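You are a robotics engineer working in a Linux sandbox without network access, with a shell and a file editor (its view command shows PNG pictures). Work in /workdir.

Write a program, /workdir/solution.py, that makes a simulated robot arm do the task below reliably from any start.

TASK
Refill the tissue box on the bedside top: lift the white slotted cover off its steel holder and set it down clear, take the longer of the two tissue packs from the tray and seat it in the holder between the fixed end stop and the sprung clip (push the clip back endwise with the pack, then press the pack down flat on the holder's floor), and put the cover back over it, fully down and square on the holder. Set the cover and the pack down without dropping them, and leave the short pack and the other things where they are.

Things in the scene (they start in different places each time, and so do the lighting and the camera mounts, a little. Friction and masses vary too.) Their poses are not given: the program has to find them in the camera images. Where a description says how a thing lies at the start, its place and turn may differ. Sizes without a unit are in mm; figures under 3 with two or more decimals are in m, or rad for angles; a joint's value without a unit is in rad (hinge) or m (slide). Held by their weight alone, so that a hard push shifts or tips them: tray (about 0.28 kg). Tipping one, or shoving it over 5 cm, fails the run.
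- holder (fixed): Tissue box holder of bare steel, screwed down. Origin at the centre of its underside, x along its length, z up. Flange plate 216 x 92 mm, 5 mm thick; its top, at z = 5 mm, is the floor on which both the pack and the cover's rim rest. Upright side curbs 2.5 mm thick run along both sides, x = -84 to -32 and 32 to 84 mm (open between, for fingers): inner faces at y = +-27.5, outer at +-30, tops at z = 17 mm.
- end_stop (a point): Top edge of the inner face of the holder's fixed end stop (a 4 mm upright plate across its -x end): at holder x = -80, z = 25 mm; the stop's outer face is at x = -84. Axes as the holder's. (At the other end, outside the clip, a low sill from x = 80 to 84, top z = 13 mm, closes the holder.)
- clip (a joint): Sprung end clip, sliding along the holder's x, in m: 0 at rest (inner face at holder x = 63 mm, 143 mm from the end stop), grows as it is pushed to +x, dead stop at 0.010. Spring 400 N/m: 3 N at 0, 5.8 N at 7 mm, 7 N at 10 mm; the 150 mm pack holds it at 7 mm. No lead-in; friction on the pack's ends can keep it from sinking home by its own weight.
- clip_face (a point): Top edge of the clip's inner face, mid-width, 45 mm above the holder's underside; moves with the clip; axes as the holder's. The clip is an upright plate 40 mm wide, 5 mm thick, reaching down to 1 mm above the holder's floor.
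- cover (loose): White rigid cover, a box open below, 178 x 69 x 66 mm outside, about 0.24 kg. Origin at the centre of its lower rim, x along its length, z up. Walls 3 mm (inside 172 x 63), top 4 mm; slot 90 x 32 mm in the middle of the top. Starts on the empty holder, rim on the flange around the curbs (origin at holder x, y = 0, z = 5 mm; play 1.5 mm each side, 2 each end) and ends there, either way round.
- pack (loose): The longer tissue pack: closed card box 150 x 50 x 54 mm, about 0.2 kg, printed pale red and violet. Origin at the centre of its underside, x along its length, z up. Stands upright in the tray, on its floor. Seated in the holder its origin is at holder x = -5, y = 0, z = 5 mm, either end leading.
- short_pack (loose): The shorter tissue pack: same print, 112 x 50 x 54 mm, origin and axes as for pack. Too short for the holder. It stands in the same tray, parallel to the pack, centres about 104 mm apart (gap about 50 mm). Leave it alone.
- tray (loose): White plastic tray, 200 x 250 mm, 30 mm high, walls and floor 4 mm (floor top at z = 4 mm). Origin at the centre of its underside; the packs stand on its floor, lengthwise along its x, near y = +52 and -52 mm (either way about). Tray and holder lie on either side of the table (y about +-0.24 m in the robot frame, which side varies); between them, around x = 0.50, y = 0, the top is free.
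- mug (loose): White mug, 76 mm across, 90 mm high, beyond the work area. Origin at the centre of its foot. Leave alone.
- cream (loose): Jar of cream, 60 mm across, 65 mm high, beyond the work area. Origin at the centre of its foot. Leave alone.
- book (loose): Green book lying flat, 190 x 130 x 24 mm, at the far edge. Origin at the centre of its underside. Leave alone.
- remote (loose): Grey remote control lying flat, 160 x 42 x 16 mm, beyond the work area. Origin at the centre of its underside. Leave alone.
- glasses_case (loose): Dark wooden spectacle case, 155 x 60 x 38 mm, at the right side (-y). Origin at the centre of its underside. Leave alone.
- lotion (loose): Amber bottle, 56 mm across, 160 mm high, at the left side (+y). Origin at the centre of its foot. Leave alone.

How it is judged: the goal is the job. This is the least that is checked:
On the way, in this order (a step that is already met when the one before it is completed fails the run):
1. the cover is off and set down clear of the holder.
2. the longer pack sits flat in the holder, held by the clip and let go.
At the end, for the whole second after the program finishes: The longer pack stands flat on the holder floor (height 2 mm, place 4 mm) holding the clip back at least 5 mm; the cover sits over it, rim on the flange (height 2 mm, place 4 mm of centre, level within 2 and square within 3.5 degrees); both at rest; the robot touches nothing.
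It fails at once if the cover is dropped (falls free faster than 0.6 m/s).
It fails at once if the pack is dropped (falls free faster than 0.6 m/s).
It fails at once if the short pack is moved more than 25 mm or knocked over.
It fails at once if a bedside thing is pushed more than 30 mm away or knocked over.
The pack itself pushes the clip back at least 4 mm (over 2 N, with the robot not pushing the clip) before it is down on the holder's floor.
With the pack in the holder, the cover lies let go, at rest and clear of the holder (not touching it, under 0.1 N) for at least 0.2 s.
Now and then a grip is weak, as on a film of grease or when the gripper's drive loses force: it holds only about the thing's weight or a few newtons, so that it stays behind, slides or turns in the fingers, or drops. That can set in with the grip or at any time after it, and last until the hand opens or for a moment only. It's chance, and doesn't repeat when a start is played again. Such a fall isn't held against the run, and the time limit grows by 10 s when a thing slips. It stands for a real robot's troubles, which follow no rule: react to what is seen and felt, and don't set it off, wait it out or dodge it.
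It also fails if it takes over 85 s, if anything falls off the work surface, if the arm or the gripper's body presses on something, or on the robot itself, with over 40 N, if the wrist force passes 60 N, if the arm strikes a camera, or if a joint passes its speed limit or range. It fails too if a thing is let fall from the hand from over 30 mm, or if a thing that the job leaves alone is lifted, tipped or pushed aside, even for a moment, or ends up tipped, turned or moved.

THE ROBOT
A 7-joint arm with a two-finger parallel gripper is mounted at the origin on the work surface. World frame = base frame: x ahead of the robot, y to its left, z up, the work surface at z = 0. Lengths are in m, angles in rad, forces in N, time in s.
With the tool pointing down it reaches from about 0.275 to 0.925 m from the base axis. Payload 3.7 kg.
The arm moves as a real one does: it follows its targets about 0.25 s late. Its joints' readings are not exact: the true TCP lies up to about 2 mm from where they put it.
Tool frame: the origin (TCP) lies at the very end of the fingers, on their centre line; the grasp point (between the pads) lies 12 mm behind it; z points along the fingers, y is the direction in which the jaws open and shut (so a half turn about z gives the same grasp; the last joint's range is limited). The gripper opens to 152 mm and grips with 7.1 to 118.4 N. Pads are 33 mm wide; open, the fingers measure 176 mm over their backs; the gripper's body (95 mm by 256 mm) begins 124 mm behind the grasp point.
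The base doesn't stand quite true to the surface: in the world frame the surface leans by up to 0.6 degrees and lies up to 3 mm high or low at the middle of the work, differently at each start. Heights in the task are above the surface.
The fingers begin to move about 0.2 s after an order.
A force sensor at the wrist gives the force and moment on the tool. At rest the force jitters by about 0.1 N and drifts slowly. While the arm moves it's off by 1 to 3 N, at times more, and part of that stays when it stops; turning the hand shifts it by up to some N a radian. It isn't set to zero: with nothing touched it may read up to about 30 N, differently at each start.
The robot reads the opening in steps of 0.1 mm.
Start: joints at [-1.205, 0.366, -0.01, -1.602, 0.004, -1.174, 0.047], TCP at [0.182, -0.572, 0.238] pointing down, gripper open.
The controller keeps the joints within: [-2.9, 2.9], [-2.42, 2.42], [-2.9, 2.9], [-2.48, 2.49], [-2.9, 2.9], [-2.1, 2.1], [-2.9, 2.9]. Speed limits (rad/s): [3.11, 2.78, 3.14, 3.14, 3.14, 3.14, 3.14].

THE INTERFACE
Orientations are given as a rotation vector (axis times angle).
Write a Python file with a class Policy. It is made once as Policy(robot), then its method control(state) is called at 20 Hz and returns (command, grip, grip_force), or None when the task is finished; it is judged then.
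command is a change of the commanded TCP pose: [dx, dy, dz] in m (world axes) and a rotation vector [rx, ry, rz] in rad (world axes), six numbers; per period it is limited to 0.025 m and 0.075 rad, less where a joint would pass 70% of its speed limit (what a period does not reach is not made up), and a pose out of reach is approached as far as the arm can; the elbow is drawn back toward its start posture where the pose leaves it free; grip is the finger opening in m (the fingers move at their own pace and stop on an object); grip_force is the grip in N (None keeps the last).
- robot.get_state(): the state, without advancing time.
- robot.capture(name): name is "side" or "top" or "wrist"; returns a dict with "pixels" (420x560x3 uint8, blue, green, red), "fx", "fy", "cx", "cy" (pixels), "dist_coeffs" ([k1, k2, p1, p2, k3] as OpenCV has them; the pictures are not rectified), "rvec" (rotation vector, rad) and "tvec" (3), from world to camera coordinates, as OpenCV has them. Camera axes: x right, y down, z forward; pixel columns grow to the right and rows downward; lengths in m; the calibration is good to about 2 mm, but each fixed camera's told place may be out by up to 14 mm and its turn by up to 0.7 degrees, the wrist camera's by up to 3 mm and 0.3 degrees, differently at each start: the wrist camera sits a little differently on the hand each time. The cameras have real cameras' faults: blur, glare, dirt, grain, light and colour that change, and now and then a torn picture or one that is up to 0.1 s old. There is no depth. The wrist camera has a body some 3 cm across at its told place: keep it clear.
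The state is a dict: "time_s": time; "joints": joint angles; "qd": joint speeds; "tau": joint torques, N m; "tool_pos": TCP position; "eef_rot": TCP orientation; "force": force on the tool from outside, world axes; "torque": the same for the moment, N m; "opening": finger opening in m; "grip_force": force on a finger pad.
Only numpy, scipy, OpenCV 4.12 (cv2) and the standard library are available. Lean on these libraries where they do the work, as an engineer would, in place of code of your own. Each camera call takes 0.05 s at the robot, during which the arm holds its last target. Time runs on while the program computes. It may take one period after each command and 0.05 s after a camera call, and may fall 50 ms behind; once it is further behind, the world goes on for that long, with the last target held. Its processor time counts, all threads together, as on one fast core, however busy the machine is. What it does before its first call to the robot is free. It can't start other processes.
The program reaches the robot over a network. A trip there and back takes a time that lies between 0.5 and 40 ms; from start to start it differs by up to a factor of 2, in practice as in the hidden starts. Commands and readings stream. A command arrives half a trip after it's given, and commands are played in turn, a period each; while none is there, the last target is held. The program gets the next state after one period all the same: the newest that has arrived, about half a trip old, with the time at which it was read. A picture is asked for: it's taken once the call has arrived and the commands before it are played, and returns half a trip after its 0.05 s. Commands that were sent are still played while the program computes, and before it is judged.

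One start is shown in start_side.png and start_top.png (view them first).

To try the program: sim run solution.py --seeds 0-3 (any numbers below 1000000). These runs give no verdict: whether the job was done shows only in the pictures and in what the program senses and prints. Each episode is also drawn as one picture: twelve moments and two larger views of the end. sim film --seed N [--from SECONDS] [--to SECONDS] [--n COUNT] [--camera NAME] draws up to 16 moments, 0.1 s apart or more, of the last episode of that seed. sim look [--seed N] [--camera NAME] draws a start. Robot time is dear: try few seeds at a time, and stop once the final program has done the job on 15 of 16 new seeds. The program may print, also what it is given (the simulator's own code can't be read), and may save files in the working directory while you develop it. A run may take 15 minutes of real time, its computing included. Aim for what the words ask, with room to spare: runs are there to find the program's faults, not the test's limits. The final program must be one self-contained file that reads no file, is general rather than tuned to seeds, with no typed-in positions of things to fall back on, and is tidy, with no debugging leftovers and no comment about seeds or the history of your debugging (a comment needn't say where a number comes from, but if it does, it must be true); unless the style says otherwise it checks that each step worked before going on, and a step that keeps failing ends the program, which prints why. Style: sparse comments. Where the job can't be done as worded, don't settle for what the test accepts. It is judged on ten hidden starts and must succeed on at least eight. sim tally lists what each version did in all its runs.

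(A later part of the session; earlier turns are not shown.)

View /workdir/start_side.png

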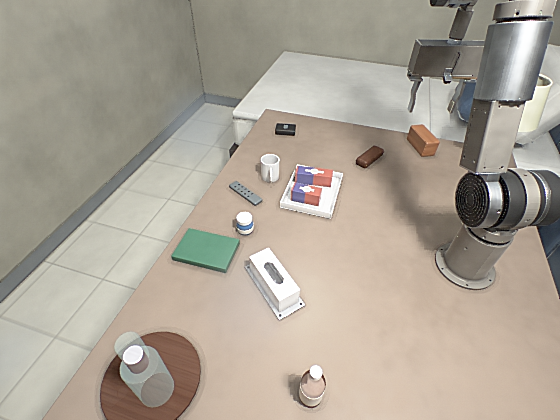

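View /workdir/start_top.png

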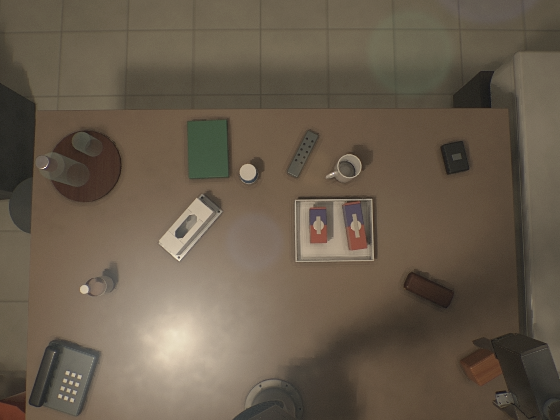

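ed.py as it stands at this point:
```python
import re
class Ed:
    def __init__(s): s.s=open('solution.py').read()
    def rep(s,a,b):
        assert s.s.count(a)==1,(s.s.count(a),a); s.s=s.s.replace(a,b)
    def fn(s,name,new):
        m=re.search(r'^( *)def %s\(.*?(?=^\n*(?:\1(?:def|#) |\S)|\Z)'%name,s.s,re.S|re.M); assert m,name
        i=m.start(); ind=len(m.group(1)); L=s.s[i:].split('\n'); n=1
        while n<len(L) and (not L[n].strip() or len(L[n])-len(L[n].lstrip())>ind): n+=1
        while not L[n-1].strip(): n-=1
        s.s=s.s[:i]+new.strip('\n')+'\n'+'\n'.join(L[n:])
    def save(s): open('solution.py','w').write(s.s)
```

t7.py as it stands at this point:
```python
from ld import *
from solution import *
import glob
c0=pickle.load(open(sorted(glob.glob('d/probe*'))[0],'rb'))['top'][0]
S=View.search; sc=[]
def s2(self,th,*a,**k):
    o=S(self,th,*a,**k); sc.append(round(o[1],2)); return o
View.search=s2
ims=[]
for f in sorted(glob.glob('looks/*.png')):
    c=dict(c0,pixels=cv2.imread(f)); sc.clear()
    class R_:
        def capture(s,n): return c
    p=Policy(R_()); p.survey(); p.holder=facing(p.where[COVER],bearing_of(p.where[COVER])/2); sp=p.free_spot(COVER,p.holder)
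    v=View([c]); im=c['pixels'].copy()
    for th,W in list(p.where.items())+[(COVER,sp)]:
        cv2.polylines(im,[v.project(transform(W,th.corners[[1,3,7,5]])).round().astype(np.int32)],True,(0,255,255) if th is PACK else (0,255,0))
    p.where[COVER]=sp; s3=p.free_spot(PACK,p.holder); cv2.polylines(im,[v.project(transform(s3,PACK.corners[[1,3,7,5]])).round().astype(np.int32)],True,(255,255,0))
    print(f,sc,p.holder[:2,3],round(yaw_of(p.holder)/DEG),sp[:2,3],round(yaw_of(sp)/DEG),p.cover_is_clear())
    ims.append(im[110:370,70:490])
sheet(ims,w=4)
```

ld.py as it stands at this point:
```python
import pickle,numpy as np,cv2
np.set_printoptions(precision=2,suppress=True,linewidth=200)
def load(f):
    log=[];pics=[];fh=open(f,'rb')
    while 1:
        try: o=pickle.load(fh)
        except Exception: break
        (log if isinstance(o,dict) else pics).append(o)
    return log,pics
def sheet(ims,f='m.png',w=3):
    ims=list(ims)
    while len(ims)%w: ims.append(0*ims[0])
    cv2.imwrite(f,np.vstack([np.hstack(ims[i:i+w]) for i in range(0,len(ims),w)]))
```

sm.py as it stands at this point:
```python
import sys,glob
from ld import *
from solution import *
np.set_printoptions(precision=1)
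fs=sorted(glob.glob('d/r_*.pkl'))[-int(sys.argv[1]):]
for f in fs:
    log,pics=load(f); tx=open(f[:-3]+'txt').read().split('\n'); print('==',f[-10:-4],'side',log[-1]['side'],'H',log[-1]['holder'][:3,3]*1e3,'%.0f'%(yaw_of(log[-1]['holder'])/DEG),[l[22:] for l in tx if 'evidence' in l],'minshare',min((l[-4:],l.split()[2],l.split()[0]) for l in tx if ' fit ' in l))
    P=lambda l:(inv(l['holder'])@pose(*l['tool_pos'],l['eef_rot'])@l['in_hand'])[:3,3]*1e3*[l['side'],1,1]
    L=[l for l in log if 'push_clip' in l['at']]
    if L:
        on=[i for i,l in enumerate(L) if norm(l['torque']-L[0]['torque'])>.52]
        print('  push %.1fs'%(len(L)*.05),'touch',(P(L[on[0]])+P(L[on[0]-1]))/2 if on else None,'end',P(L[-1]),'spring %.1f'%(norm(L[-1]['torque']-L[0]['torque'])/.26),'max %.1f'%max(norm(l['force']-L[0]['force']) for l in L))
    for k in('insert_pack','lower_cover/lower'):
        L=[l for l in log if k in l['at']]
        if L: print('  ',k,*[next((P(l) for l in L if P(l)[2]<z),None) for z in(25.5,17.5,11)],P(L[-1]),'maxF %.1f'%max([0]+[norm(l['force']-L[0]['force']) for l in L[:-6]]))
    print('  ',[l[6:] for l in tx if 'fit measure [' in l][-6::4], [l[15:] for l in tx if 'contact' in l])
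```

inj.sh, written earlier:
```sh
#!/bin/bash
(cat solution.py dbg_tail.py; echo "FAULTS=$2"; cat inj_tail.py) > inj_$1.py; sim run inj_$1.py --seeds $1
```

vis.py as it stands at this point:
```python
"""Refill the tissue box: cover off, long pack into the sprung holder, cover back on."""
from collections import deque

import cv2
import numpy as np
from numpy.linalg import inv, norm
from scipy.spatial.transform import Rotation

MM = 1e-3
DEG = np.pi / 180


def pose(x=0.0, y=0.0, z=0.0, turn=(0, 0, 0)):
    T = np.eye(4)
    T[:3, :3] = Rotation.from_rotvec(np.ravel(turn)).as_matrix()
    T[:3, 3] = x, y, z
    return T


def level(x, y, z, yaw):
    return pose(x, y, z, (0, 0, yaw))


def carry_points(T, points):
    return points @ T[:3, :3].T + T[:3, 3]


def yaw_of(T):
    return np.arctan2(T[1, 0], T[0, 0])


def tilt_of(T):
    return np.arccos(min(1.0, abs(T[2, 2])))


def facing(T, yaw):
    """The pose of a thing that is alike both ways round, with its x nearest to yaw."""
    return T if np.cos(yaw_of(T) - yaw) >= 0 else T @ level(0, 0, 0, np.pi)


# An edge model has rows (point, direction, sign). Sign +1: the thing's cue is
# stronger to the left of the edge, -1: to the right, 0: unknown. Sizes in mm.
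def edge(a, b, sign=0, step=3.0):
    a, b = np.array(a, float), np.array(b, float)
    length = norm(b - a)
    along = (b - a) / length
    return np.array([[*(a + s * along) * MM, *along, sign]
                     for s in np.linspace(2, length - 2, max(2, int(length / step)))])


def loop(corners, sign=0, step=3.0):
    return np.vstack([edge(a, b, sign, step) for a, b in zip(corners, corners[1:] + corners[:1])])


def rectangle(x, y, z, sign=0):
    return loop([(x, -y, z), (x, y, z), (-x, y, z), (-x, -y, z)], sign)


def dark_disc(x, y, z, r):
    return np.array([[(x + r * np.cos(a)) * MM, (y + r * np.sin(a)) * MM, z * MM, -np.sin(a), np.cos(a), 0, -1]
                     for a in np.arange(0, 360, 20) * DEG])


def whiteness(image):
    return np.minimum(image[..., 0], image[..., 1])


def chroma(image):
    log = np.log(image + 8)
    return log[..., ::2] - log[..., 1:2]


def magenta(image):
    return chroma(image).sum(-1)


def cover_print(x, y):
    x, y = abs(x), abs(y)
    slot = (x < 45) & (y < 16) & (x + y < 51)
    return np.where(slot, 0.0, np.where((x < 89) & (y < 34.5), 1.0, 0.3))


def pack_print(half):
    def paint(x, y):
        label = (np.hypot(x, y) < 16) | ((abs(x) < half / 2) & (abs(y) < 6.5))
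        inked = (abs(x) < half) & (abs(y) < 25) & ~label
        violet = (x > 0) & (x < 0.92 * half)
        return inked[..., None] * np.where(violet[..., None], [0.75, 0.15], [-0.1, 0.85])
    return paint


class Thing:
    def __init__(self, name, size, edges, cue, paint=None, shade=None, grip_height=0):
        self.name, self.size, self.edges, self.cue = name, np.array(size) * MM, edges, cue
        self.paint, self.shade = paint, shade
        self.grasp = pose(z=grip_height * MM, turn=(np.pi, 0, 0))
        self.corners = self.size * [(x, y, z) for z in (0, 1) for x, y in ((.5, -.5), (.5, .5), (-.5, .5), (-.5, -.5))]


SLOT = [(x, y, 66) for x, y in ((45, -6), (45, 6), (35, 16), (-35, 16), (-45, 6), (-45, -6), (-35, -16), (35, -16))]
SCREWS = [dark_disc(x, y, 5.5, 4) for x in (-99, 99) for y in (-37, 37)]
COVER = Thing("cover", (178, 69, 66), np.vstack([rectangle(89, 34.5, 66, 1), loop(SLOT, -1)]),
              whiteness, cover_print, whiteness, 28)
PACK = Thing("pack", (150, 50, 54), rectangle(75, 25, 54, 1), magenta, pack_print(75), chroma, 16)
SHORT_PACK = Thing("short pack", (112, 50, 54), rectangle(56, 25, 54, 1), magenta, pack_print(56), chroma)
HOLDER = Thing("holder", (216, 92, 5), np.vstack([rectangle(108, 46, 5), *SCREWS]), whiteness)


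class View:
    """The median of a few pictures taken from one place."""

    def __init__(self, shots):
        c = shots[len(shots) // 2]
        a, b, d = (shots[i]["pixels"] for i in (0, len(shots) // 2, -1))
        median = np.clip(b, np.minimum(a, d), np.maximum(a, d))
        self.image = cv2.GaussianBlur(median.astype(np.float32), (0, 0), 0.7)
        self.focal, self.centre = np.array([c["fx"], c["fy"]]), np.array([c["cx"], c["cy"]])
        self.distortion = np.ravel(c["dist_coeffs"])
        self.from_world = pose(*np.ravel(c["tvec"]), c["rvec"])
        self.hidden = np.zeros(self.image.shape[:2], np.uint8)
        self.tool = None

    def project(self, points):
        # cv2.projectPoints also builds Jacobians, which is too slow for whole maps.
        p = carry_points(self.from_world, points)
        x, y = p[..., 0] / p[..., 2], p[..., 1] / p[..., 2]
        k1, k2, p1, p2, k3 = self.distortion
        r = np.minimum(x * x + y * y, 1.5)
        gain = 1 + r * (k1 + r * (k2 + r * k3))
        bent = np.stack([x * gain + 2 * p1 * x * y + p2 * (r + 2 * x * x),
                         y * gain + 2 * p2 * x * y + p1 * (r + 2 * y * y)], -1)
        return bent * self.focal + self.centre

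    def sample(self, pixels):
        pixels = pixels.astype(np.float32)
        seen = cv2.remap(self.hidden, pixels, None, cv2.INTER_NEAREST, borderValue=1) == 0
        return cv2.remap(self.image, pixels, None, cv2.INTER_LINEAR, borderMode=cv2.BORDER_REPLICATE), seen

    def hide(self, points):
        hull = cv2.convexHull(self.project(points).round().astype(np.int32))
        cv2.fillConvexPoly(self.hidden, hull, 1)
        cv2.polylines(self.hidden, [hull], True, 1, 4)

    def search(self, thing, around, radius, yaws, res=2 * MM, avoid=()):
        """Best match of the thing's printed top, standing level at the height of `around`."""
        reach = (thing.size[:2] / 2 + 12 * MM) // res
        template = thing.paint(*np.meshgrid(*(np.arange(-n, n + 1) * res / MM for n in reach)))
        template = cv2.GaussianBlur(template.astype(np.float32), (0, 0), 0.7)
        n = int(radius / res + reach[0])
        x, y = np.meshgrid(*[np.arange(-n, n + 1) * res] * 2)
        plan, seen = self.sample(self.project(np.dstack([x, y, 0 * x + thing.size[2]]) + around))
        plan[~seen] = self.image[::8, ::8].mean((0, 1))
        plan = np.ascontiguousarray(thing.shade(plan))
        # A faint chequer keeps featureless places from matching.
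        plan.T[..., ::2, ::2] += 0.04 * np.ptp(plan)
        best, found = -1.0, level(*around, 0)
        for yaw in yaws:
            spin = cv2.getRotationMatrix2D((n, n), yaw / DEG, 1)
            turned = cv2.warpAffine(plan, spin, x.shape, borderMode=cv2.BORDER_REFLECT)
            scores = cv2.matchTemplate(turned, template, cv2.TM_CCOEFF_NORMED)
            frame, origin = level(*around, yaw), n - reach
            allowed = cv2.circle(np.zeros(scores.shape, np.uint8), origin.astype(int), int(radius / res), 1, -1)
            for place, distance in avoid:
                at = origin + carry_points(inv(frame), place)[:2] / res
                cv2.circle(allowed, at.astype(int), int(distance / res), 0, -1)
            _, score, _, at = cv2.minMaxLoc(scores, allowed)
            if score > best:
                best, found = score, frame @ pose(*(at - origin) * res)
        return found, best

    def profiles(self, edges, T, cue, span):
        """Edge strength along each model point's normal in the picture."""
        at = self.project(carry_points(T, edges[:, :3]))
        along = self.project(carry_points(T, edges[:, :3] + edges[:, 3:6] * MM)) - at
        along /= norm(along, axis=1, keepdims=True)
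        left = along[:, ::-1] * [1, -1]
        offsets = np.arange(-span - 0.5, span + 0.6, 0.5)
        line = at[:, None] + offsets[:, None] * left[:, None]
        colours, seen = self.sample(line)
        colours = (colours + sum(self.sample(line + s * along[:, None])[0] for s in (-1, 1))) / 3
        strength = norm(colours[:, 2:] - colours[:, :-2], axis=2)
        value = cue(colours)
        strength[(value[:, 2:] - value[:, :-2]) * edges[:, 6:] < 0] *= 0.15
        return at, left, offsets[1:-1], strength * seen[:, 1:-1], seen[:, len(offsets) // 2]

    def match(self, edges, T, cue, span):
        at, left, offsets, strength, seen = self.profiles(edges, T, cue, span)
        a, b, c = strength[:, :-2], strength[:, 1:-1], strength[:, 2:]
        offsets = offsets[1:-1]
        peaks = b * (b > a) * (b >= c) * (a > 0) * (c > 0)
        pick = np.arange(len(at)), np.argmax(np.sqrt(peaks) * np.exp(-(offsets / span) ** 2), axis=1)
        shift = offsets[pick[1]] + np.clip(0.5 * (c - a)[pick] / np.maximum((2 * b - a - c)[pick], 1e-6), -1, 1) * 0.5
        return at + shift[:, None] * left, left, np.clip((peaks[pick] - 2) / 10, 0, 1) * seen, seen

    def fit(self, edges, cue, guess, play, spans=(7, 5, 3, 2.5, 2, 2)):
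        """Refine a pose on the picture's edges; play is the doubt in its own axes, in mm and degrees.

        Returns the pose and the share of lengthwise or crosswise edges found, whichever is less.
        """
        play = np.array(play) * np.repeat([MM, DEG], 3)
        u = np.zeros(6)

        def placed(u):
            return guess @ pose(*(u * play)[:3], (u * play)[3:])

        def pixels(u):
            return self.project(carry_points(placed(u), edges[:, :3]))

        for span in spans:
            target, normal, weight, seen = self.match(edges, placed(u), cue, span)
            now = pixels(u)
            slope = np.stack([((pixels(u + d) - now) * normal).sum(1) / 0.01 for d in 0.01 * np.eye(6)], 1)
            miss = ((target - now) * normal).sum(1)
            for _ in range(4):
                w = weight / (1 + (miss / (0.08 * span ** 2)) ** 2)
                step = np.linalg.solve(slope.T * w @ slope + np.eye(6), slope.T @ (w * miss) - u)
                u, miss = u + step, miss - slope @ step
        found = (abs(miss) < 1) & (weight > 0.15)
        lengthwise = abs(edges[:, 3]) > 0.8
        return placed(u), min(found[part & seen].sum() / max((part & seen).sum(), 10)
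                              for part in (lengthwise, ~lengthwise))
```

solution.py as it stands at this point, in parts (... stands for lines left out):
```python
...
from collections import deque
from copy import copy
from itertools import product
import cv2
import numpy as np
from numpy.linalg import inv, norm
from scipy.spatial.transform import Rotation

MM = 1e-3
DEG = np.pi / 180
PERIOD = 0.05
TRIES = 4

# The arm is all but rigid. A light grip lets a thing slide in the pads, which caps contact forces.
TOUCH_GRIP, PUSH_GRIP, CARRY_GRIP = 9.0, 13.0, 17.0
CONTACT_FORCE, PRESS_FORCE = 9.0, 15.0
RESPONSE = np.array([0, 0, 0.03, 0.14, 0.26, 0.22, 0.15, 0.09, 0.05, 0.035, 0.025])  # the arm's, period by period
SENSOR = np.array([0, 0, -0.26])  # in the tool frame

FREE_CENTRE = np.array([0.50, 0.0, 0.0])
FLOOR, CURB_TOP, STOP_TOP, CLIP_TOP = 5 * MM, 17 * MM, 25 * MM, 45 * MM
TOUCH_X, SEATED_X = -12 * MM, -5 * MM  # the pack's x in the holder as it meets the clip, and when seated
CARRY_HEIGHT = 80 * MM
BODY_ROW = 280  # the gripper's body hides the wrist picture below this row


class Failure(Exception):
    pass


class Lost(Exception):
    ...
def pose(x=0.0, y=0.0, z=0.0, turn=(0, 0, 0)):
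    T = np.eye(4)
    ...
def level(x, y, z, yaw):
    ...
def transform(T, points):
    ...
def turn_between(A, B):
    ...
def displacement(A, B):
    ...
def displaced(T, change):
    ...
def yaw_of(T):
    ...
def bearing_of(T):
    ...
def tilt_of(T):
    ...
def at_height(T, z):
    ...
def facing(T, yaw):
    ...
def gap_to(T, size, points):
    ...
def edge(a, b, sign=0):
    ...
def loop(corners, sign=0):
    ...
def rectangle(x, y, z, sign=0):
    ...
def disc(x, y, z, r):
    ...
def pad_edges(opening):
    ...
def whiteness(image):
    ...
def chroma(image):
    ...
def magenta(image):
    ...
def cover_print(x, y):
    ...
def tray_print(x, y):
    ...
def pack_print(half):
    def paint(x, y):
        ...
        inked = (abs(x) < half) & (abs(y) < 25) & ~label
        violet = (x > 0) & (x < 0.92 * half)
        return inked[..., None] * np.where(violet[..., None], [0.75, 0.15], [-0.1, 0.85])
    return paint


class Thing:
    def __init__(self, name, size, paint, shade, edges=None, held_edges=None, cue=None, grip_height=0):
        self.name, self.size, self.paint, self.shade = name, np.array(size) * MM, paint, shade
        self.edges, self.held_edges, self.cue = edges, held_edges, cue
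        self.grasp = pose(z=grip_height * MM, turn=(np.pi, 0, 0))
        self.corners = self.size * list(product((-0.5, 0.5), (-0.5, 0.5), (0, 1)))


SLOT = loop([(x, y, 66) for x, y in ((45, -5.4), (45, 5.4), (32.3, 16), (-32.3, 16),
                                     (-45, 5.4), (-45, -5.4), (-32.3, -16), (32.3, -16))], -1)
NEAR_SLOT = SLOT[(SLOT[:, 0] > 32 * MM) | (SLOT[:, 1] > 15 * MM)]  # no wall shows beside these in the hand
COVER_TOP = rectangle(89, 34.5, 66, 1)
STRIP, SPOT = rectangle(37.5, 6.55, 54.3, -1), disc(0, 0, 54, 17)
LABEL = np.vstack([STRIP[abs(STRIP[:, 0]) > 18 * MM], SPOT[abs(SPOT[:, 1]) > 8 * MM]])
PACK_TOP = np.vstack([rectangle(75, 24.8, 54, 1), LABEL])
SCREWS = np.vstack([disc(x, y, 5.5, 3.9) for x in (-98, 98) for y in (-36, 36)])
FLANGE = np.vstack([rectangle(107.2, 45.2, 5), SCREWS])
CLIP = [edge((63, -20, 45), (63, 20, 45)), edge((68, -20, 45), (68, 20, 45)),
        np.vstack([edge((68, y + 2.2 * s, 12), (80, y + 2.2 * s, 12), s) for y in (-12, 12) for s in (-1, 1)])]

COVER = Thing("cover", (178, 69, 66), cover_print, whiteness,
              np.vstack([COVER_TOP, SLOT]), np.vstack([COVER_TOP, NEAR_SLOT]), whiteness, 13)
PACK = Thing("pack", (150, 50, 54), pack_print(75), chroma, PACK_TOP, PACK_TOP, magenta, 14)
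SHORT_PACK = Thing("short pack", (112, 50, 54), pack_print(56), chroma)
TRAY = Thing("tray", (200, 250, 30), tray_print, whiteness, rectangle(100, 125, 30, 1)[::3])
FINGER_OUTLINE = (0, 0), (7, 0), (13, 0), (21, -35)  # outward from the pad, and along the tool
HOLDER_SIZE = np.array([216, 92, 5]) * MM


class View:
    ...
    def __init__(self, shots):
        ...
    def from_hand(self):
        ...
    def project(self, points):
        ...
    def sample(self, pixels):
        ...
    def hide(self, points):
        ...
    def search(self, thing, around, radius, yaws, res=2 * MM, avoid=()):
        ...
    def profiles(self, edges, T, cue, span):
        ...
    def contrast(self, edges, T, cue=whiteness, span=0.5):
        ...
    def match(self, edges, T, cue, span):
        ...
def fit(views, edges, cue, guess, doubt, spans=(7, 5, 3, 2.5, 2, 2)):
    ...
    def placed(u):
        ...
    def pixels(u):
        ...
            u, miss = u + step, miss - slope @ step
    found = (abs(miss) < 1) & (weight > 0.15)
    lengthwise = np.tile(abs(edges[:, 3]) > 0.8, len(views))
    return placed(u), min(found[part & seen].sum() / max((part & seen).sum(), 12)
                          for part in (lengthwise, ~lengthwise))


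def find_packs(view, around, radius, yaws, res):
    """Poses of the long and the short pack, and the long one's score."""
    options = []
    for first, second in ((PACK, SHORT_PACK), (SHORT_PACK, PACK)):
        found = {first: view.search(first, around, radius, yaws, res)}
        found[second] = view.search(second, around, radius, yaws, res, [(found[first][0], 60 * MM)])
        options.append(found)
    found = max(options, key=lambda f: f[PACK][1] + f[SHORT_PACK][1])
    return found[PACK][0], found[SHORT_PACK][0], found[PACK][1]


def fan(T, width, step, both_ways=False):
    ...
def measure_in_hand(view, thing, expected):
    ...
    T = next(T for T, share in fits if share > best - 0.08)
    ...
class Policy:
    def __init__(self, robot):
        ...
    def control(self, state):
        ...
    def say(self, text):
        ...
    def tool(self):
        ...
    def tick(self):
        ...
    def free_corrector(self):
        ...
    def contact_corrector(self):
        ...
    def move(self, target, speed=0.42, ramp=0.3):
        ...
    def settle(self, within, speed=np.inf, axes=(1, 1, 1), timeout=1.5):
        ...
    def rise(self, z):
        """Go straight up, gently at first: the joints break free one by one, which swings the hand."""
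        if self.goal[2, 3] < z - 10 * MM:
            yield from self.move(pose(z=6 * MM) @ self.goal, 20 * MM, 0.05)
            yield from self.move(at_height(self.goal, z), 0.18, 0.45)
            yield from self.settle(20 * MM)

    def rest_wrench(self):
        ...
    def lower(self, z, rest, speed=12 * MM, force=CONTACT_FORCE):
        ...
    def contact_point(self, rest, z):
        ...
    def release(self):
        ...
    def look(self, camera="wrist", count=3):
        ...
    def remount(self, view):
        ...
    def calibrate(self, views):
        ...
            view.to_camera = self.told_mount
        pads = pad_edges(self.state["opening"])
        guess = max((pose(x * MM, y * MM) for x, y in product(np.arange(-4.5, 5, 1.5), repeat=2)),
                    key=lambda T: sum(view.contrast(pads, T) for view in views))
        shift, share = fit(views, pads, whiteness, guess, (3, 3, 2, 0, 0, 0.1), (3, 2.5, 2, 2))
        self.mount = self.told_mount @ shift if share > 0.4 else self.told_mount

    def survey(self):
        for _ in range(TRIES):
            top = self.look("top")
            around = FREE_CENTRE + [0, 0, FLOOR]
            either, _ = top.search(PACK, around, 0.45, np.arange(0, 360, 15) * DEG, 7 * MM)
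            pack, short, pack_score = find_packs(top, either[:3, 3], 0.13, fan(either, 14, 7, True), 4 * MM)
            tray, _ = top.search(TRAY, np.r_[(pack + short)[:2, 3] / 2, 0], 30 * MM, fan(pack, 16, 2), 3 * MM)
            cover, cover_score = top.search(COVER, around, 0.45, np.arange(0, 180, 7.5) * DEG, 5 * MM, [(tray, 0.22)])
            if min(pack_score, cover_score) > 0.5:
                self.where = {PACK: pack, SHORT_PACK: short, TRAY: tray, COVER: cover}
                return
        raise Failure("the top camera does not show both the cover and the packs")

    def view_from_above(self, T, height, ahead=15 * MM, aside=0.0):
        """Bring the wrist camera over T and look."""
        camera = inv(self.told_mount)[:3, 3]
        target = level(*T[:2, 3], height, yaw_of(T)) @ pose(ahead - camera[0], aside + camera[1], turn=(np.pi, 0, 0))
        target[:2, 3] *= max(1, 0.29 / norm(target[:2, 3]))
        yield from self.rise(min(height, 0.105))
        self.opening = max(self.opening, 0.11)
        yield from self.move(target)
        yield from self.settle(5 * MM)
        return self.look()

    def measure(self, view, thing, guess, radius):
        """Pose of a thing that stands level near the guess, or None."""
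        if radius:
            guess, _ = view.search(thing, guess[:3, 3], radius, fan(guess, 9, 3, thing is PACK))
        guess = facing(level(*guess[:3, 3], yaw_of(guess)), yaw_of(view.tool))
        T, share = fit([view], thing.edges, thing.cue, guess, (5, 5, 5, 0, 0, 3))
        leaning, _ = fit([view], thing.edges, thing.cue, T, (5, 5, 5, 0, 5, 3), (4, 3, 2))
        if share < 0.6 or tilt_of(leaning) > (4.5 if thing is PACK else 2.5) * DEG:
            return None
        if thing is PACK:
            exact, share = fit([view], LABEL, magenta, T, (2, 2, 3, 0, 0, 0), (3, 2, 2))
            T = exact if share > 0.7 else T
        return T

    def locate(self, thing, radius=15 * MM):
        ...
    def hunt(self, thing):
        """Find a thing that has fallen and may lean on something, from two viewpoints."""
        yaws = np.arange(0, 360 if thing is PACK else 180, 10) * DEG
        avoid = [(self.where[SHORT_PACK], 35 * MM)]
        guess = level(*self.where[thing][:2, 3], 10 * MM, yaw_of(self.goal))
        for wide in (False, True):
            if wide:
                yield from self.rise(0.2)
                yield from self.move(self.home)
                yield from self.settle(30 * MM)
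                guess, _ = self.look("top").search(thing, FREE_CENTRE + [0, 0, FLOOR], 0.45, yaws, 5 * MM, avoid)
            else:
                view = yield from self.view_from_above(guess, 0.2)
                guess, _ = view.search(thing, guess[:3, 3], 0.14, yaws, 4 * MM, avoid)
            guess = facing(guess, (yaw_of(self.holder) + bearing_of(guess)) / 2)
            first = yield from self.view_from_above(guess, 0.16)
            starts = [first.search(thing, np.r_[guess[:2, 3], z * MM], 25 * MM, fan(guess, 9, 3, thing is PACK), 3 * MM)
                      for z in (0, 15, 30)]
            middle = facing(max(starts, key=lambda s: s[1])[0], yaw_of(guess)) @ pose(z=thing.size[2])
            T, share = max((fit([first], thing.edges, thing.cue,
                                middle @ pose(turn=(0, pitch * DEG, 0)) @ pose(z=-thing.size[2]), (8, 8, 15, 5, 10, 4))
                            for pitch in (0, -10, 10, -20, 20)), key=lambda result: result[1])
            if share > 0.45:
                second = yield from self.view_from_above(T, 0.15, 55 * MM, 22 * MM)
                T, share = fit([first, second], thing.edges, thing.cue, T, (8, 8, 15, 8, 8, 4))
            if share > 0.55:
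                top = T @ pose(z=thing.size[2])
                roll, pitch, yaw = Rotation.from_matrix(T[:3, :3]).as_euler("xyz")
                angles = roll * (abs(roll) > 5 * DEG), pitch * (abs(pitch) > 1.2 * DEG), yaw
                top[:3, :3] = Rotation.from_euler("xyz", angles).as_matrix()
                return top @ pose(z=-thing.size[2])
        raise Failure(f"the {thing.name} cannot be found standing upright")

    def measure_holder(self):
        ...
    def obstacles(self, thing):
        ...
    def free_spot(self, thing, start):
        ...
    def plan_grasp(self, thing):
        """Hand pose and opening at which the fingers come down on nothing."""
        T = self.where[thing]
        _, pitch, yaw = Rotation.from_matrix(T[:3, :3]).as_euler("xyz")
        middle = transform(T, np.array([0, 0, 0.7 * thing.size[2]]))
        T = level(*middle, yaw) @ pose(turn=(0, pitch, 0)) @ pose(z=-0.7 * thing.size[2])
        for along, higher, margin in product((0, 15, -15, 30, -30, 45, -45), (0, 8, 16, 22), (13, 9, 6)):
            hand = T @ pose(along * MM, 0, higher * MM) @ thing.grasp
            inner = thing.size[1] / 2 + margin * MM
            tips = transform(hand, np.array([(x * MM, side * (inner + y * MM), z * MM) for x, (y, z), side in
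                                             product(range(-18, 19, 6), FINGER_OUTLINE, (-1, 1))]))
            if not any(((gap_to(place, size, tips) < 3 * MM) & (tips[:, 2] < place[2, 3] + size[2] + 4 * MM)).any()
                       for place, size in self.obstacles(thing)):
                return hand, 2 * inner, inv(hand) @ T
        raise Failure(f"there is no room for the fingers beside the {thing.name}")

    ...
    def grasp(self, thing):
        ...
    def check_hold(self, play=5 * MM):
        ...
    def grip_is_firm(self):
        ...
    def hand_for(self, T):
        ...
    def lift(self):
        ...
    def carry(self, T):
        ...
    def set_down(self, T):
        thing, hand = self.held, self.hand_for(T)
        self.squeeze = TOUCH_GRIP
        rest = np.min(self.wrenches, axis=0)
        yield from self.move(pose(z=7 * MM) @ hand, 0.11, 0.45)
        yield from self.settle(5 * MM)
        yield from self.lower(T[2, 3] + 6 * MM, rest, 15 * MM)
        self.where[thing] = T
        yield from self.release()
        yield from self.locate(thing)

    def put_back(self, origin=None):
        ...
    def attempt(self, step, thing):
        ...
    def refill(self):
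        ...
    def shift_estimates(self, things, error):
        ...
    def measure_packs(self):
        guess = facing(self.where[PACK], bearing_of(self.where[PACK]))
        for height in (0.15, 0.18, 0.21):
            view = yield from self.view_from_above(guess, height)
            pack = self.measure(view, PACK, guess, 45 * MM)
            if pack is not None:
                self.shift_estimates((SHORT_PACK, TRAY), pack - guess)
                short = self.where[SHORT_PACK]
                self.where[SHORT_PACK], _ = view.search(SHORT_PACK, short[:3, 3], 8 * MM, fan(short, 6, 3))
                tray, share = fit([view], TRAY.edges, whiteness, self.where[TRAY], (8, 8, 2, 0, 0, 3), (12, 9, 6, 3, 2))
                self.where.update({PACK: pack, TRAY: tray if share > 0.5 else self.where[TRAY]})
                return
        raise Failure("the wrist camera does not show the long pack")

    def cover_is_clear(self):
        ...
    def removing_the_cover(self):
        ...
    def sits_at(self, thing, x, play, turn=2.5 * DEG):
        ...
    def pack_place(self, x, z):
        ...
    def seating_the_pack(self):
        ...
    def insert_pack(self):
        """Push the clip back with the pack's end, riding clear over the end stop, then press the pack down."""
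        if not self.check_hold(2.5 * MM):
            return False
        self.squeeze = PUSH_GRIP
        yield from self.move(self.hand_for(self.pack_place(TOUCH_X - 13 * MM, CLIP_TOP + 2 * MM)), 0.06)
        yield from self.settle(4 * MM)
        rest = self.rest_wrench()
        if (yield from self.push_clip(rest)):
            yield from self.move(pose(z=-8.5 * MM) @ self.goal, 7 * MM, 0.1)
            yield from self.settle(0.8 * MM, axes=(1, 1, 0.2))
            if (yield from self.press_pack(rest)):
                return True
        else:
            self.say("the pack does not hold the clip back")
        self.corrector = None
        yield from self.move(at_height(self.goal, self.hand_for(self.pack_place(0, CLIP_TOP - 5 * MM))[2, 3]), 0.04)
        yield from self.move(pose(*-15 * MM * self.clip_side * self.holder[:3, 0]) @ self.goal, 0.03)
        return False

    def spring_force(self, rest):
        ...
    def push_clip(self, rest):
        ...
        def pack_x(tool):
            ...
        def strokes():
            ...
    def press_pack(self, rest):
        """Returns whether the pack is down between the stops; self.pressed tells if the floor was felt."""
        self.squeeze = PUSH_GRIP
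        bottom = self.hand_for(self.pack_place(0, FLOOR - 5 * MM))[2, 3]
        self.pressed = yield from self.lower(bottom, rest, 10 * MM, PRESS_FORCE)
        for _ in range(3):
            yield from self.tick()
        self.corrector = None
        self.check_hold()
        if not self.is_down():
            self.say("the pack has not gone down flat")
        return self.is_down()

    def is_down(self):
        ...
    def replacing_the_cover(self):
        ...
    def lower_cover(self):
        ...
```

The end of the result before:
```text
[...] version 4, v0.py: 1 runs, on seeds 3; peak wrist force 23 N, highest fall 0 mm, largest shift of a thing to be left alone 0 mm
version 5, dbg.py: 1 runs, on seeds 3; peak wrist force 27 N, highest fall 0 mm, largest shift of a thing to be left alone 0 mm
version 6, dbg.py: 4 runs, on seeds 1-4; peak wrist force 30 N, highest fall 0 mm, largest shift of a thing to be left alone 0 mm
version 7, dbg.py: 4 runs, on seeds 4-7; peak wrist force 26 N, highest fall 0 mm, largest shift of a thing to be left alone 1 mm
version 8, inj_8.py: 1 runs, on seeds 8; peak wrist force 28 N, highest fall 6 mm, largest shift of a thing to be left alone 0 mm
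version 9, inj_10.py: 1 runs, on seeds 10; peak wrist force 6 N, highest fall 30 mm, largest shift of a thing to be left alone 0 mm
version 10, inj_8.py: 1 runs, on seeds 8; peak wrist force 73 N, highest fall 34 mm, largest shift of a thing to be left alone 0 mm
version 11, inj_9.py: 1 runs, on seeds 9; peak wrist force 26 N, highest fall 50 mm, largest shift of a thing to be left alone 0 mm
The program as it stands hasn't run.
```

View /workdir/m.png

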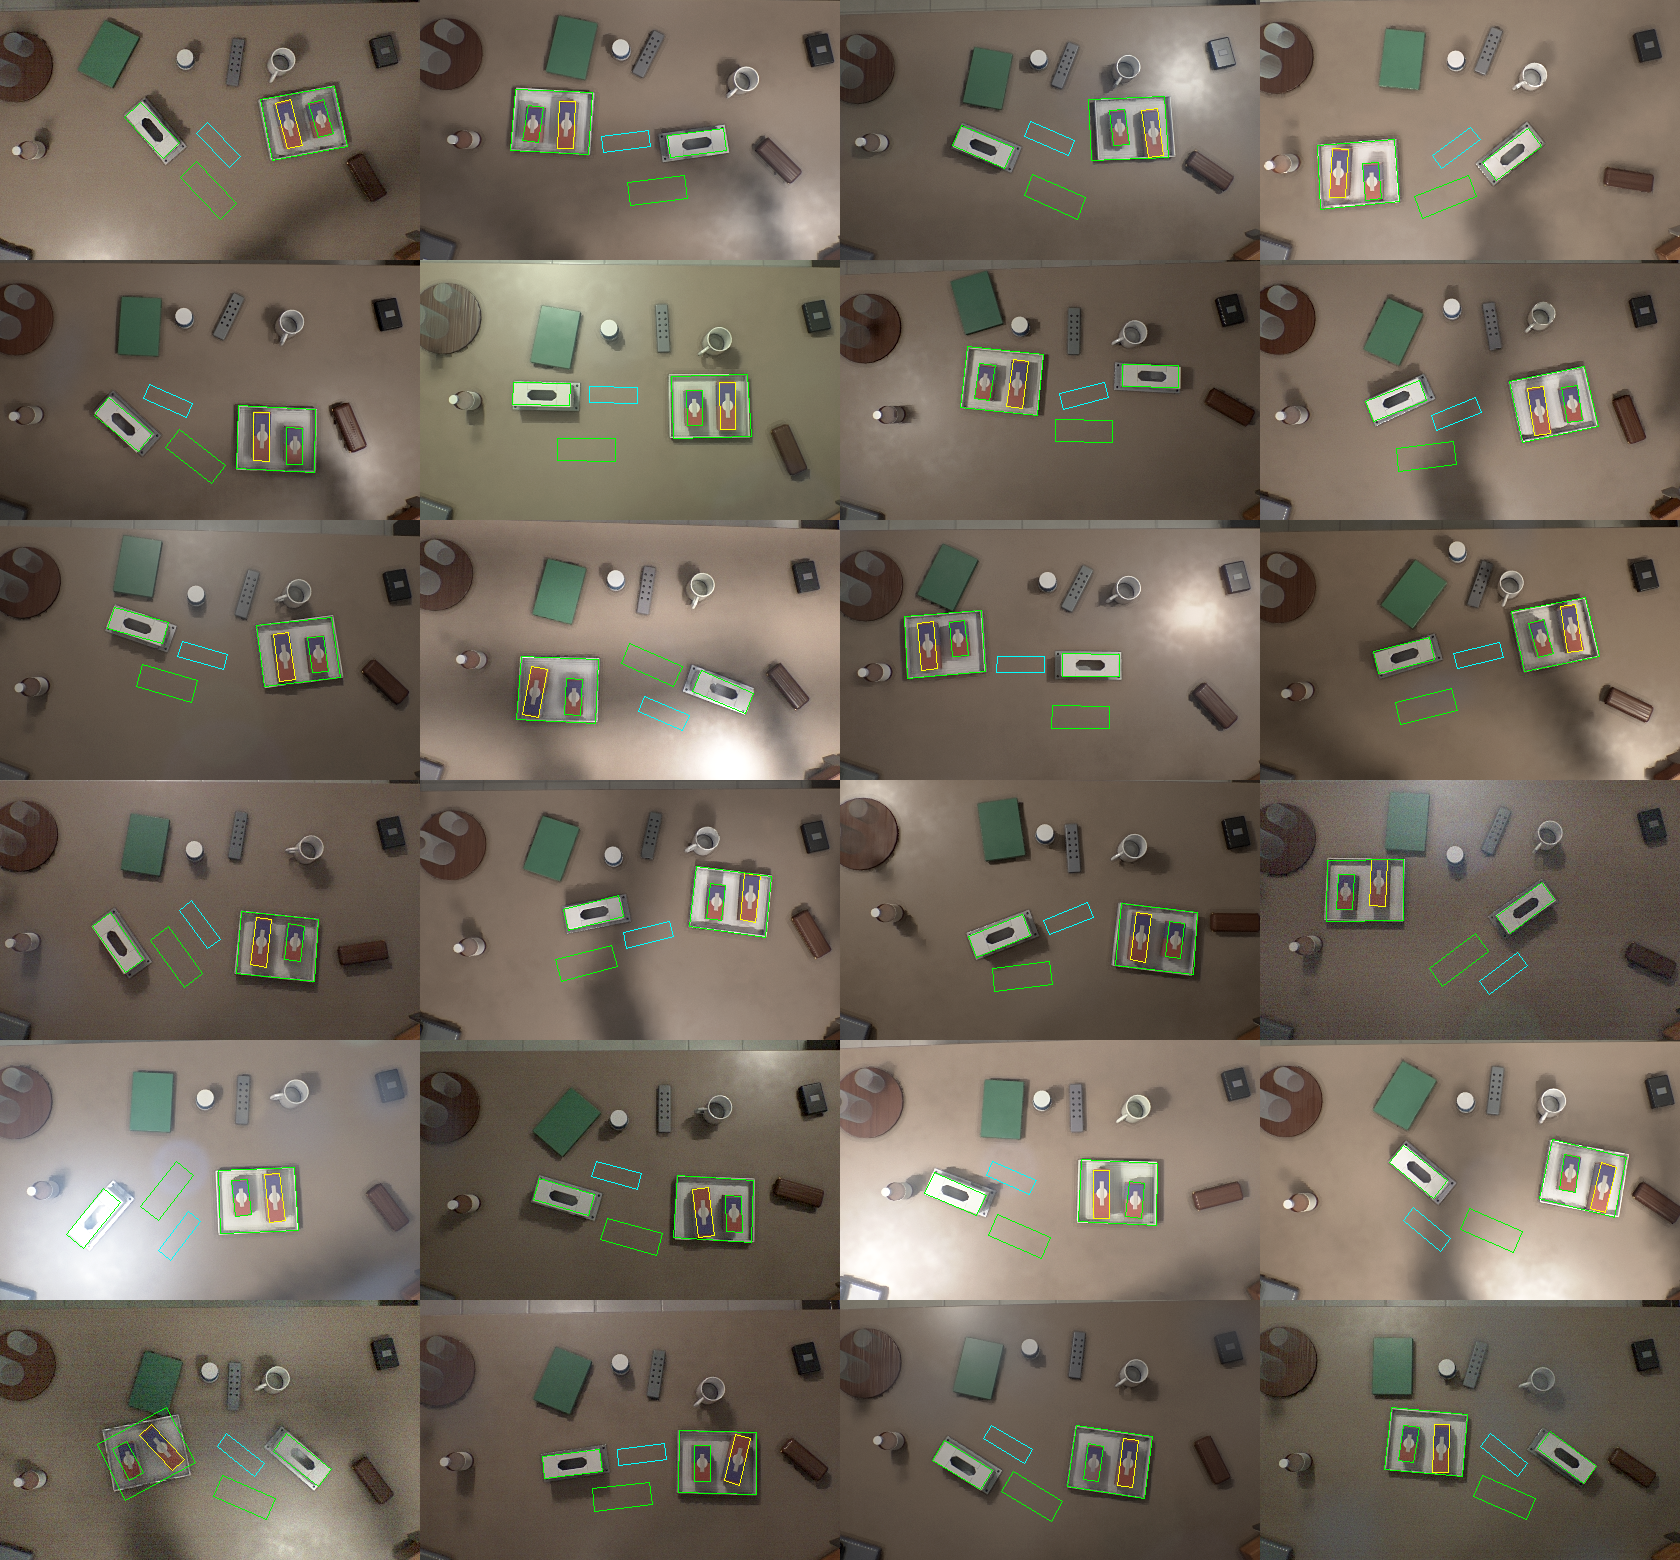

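```bash
cd /workdir; python3 - <<'E'
from ed import *
e=Ed()
e.rep("whiteness, 13)","whiteness)")
e.rep("magenta, 14)","magenta)")
e.rep(", cue=None, grip_height=0):",", cue=None):")
e.rep("        self.grasp = pose(z=grip_height * MM, turn=(np.pi, 0, 0))\n","")
e.rep("hand = T @ pose(along * MM, 0, higher * MM) @ thing.grasp","hand = T @ pose(along * MM, 0, GRIP_HEIGHT + higher * MM, (np.pi, 0, 0))")
e.rep("(0, 8, 16, 22), (13, 9, 6)","(0, 8, 12), (13, 9, 6)")
e.rep("CARRY_HEIGHT = 80 * MM\n","CARRY_HEIGHT = 80 * MM\nGRIP_HEIGHT = 25 * MM  # of the fingertips on a thing; any lower and the gripper's body could meet the lotion bottle\n")
e.rep("TOUCH_GRIP, PUSH_GRIP, CARRY_GRIP","TOUCH_GRIP, PRESS_GRIP, CARRY_GRIP")
e.rep('''        self.squeeze = PUSH_GRIP
        yield from self.move(''','''        yield from self.move(''')
e.rep("self.squeeze = PUSH_GRIP","self.squeeze = PRESS_GRIP")
e.rep("self.lower(T[2, 3] + 6 * MM, rest","self.lower(max(hand[2, 3] - 12 * MM, T[2, 3] + 8 * MM), rest")
e.fn('survey','''
    def survey(self):
        around, yaws = FREE_CENTRE + [0, 0, FLOOR], np.arange(0, 360, 7.5) * DEG
        for camera in ("top", "top", "side", "side"):
            view = self.look(camera)
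            either, _ = view.search(PACK, around, 0.5, yaws[::2], 7 * MM)
            pack, short, score = find_packs(view, either[:3, 3], 0.14, fan(either, 45, 7.5, True), 4 * MM)
            if score > 0.6:
                break
        else:
            raise Failure("the fixed cameras do not show the packs")
        tray, _ = view.search(TRAY, np.r_[(pack + short)[:2, 3] / 2, 0], 30 * MM, fan(short, 30, 2), 3 * MM)
        covers = []
        for camera in ("top", "side"):
            covers.append(self.look(camera).search(COVER, around, 0.45, yaws[:24], 5 * MM, [(tray, 0.22)]))
            if covers[-1][1] > 0.6:
                break
        cover, score = max(covers, key=lambda found: found[1])
        if score < 0.35:
            raise Failure("the fixed cameras do not show the cover")
        self.where = {PACK: pack, SHORT_PACK: short, TRAY: tray, COVER: cover}
''')
e.rep("fan(guess, 9, 3, thing is PACK))\n        guess = facing(level","fan(guess, 15, 3, thing is PACK))\n        guess = facing(level")
e.rep('''                tray, share = fit([view], TRAY.edges, whiteness, self.where[TRAY], (8, 8, 2, 0, 0, 3), (12, 9, 6, 3, 2))
''','''                tray, share = best_fit([view], TRAY.edges, whiteness, [self.where[TRAY] @ pose(x * MM, y * MM)
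                                       for x, y in product((0, -8, 8), repeat=2)], (8, 8, 2, 0, 0, 3))
''')
e.rep('''def find_packs(''','''def best_fit(views, edges, cue, guesses, doubt):
    return max((fit(views, edges, cue, guess, doubt) for guess in guesses), key=lambda result: result[1])


def find_packs(''')
e.rep('''            T, share = max((fit([first], thing.edges, thing.cue,
                                middle @ pose(turn=(0, pitch * DEG, 0)) @ pose(z=-thing.size[2]), (8, 8, 15, 5, 10, 4))
                            for pitch in (0, -10, 10, -20, 20)), key=lambda result: result[1])
''','''            leans = [middle @ pose(turn=(0, a * DEG, 0)) @ pose(z=-thing.size[2]) for a in (0, -10, 10, -20, 20)]
            T, share = best_fit([first], thing.edges, thing.cue, leans, (8, 8, 15, 5, 10, 4))
''')
e.rep("for z in (0, 15, 30)]","for z in (0, 15, 30, 50)]")
e.save()
E
python3 t7.py | awk '{print}' | cut -c1-70 | sed -n '10p;17p;21p'; python3 - <<'E'
from ld import *
from solution import *
import glob
L=[(o['top'][0],o['side'][0]) for o in (pickle.load(open(f,'rb')) for f in sorted(glob.glob('d/probe*')))]+[(load(f)[1][0][2],load(f)[1][1][2]) for f in sorted(glob.glob('d/v0*'))]
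for cs in L:
    for c in cs:
        v=View([c]); a=FREE_CENTRE+[0,0,FLOOR]; P,s=v.search(PACK,a,.5,np.arange(0,360,15)*DEG,7*MM); C,s2=v.search(COVER,a,.45,np.arange(0,180,7.5)*DEG,5*MM,[(P,.2)]); print(P[:2,3]*1e3,round(s,2),C[:2,3]*1e3,round(yaw_of(C)/DEG),round(s2,2))
E
./inj.sh 120 "[('press_pack/lower',8),('lower_cover/move',14)]" > o8 & ./inj.sh 116 "[('removing_the_cover/lift',14)]" > o9 &  ./inj.sh 103 "[('insert_pack/move',10)]" > o10; wait; cat o8 o9 o10; python3 sm.py 3
```

```text
looks/109.png [0.87, 0.95, 0.93, 0.93, 0.95, 0.46, 0.65] [ 0.44 -0.3 ]
looks/116.png [0.88, 0.92, 0.92, 0.92, 0.92, 0.49, 0.66] [0.41 0.34] -
looks/120.png [0.92, 0.91, 0.9, 0.9, 0.91, 0.5, 0.68] [ 0.48 -0.3 ] 52
[ 574.96 -288.22] 0.86 [538.89 222.74] 45 0.9
[ 573.63 -266.13] 0.67 [542.43 233.35] 45 0.85
[528. 294.] 0.93 [ 510.61 -152.03] 135 0.89
[535. 280.] 0.76 [ 517.68 -173.24] 135 0.86
[423. 245.] 0.88 [ 346.  -293.4] 68 0.87
[423. 273.] 0.74 [ 349.82 -284.16] 68 0.74
[462.34 184.02] 0.9 [ 458.8  -338.27] 98 0.86
[466.45 226.4 ] 0.72 [ 458.15 -333.31] 98 0.85
seed 120: ran (24.68 s, 0.46 s of it while the program computed)
  peaks (forces smoothed over 0.04 s; joint_speed as a share of its limit): {'wrist_N': 15.69, 'joint_speed': 0.28}
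  printed:
    d/r_1799219695030358
      8.0 s  setting the cover down to grip it anew
     23.1 s  giving up: the cover cannot be found standing upright
seed 120 drawn, picture: /workdir/pics/film_20_120.png
1 run
seed 116: ran (8.77 s, 0.19 s of it while the program computed)
  peaks (forces smoothed over 0.04 s; joint_speed as a share of its limit): {'wrist_N': 2.79, 'joint_speed': 0.37}
  printed:
    d/r_1799219694912290
      7.2 s  giving up: the wrist camera does not show the cover
seed 116 drawn, picture: /workdir/pics/film_19_116.png
1 run
seed 103: ran (54.71 s, 0.43 s of it while the program computed)
  peaks (forces smoothed over 0.04 s; joint_speed as a share of its limit): {'wrist_N': 28.26, 'joint_speed': 0.36}
  printed:
    d/r_1799219694942513
     13.1 s  the cover is off
     24.8 s  INJECT insert_pack/move
     25.4 s  the pack is not in the hand
     43.0 s  the pack is seated
     50.2 s  the cover is not in the hand
     53.2 s  the cover is back on
seed 103 drawn, picture: /workdir/pics/film_21_103.png
1 run
Traceback (most recent call last):
  File "/workdir/sm.py", line 7, in <module>
    log,pics=load(f); tx=open(f[:-3]+'txt').read().split('\n'); print('==',f[-10:-4],'side',log[-1]['side'],'H',log[-1]['holder'][:3,3]*1e3,'%.0f'%(yaw_of(log[-1]['holder'])/DEG),[l[22:] for l in tx if 'evidence' in l],'minshare',min((l[-4:],l.split()[2],l.split()[0]) for l in tx if ' fit ' in l))
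                                                                                                                ~~~~~~~~~~~~~~~~~^^^^^^
TypeError: 'NoneType' object is not subscriptable
```

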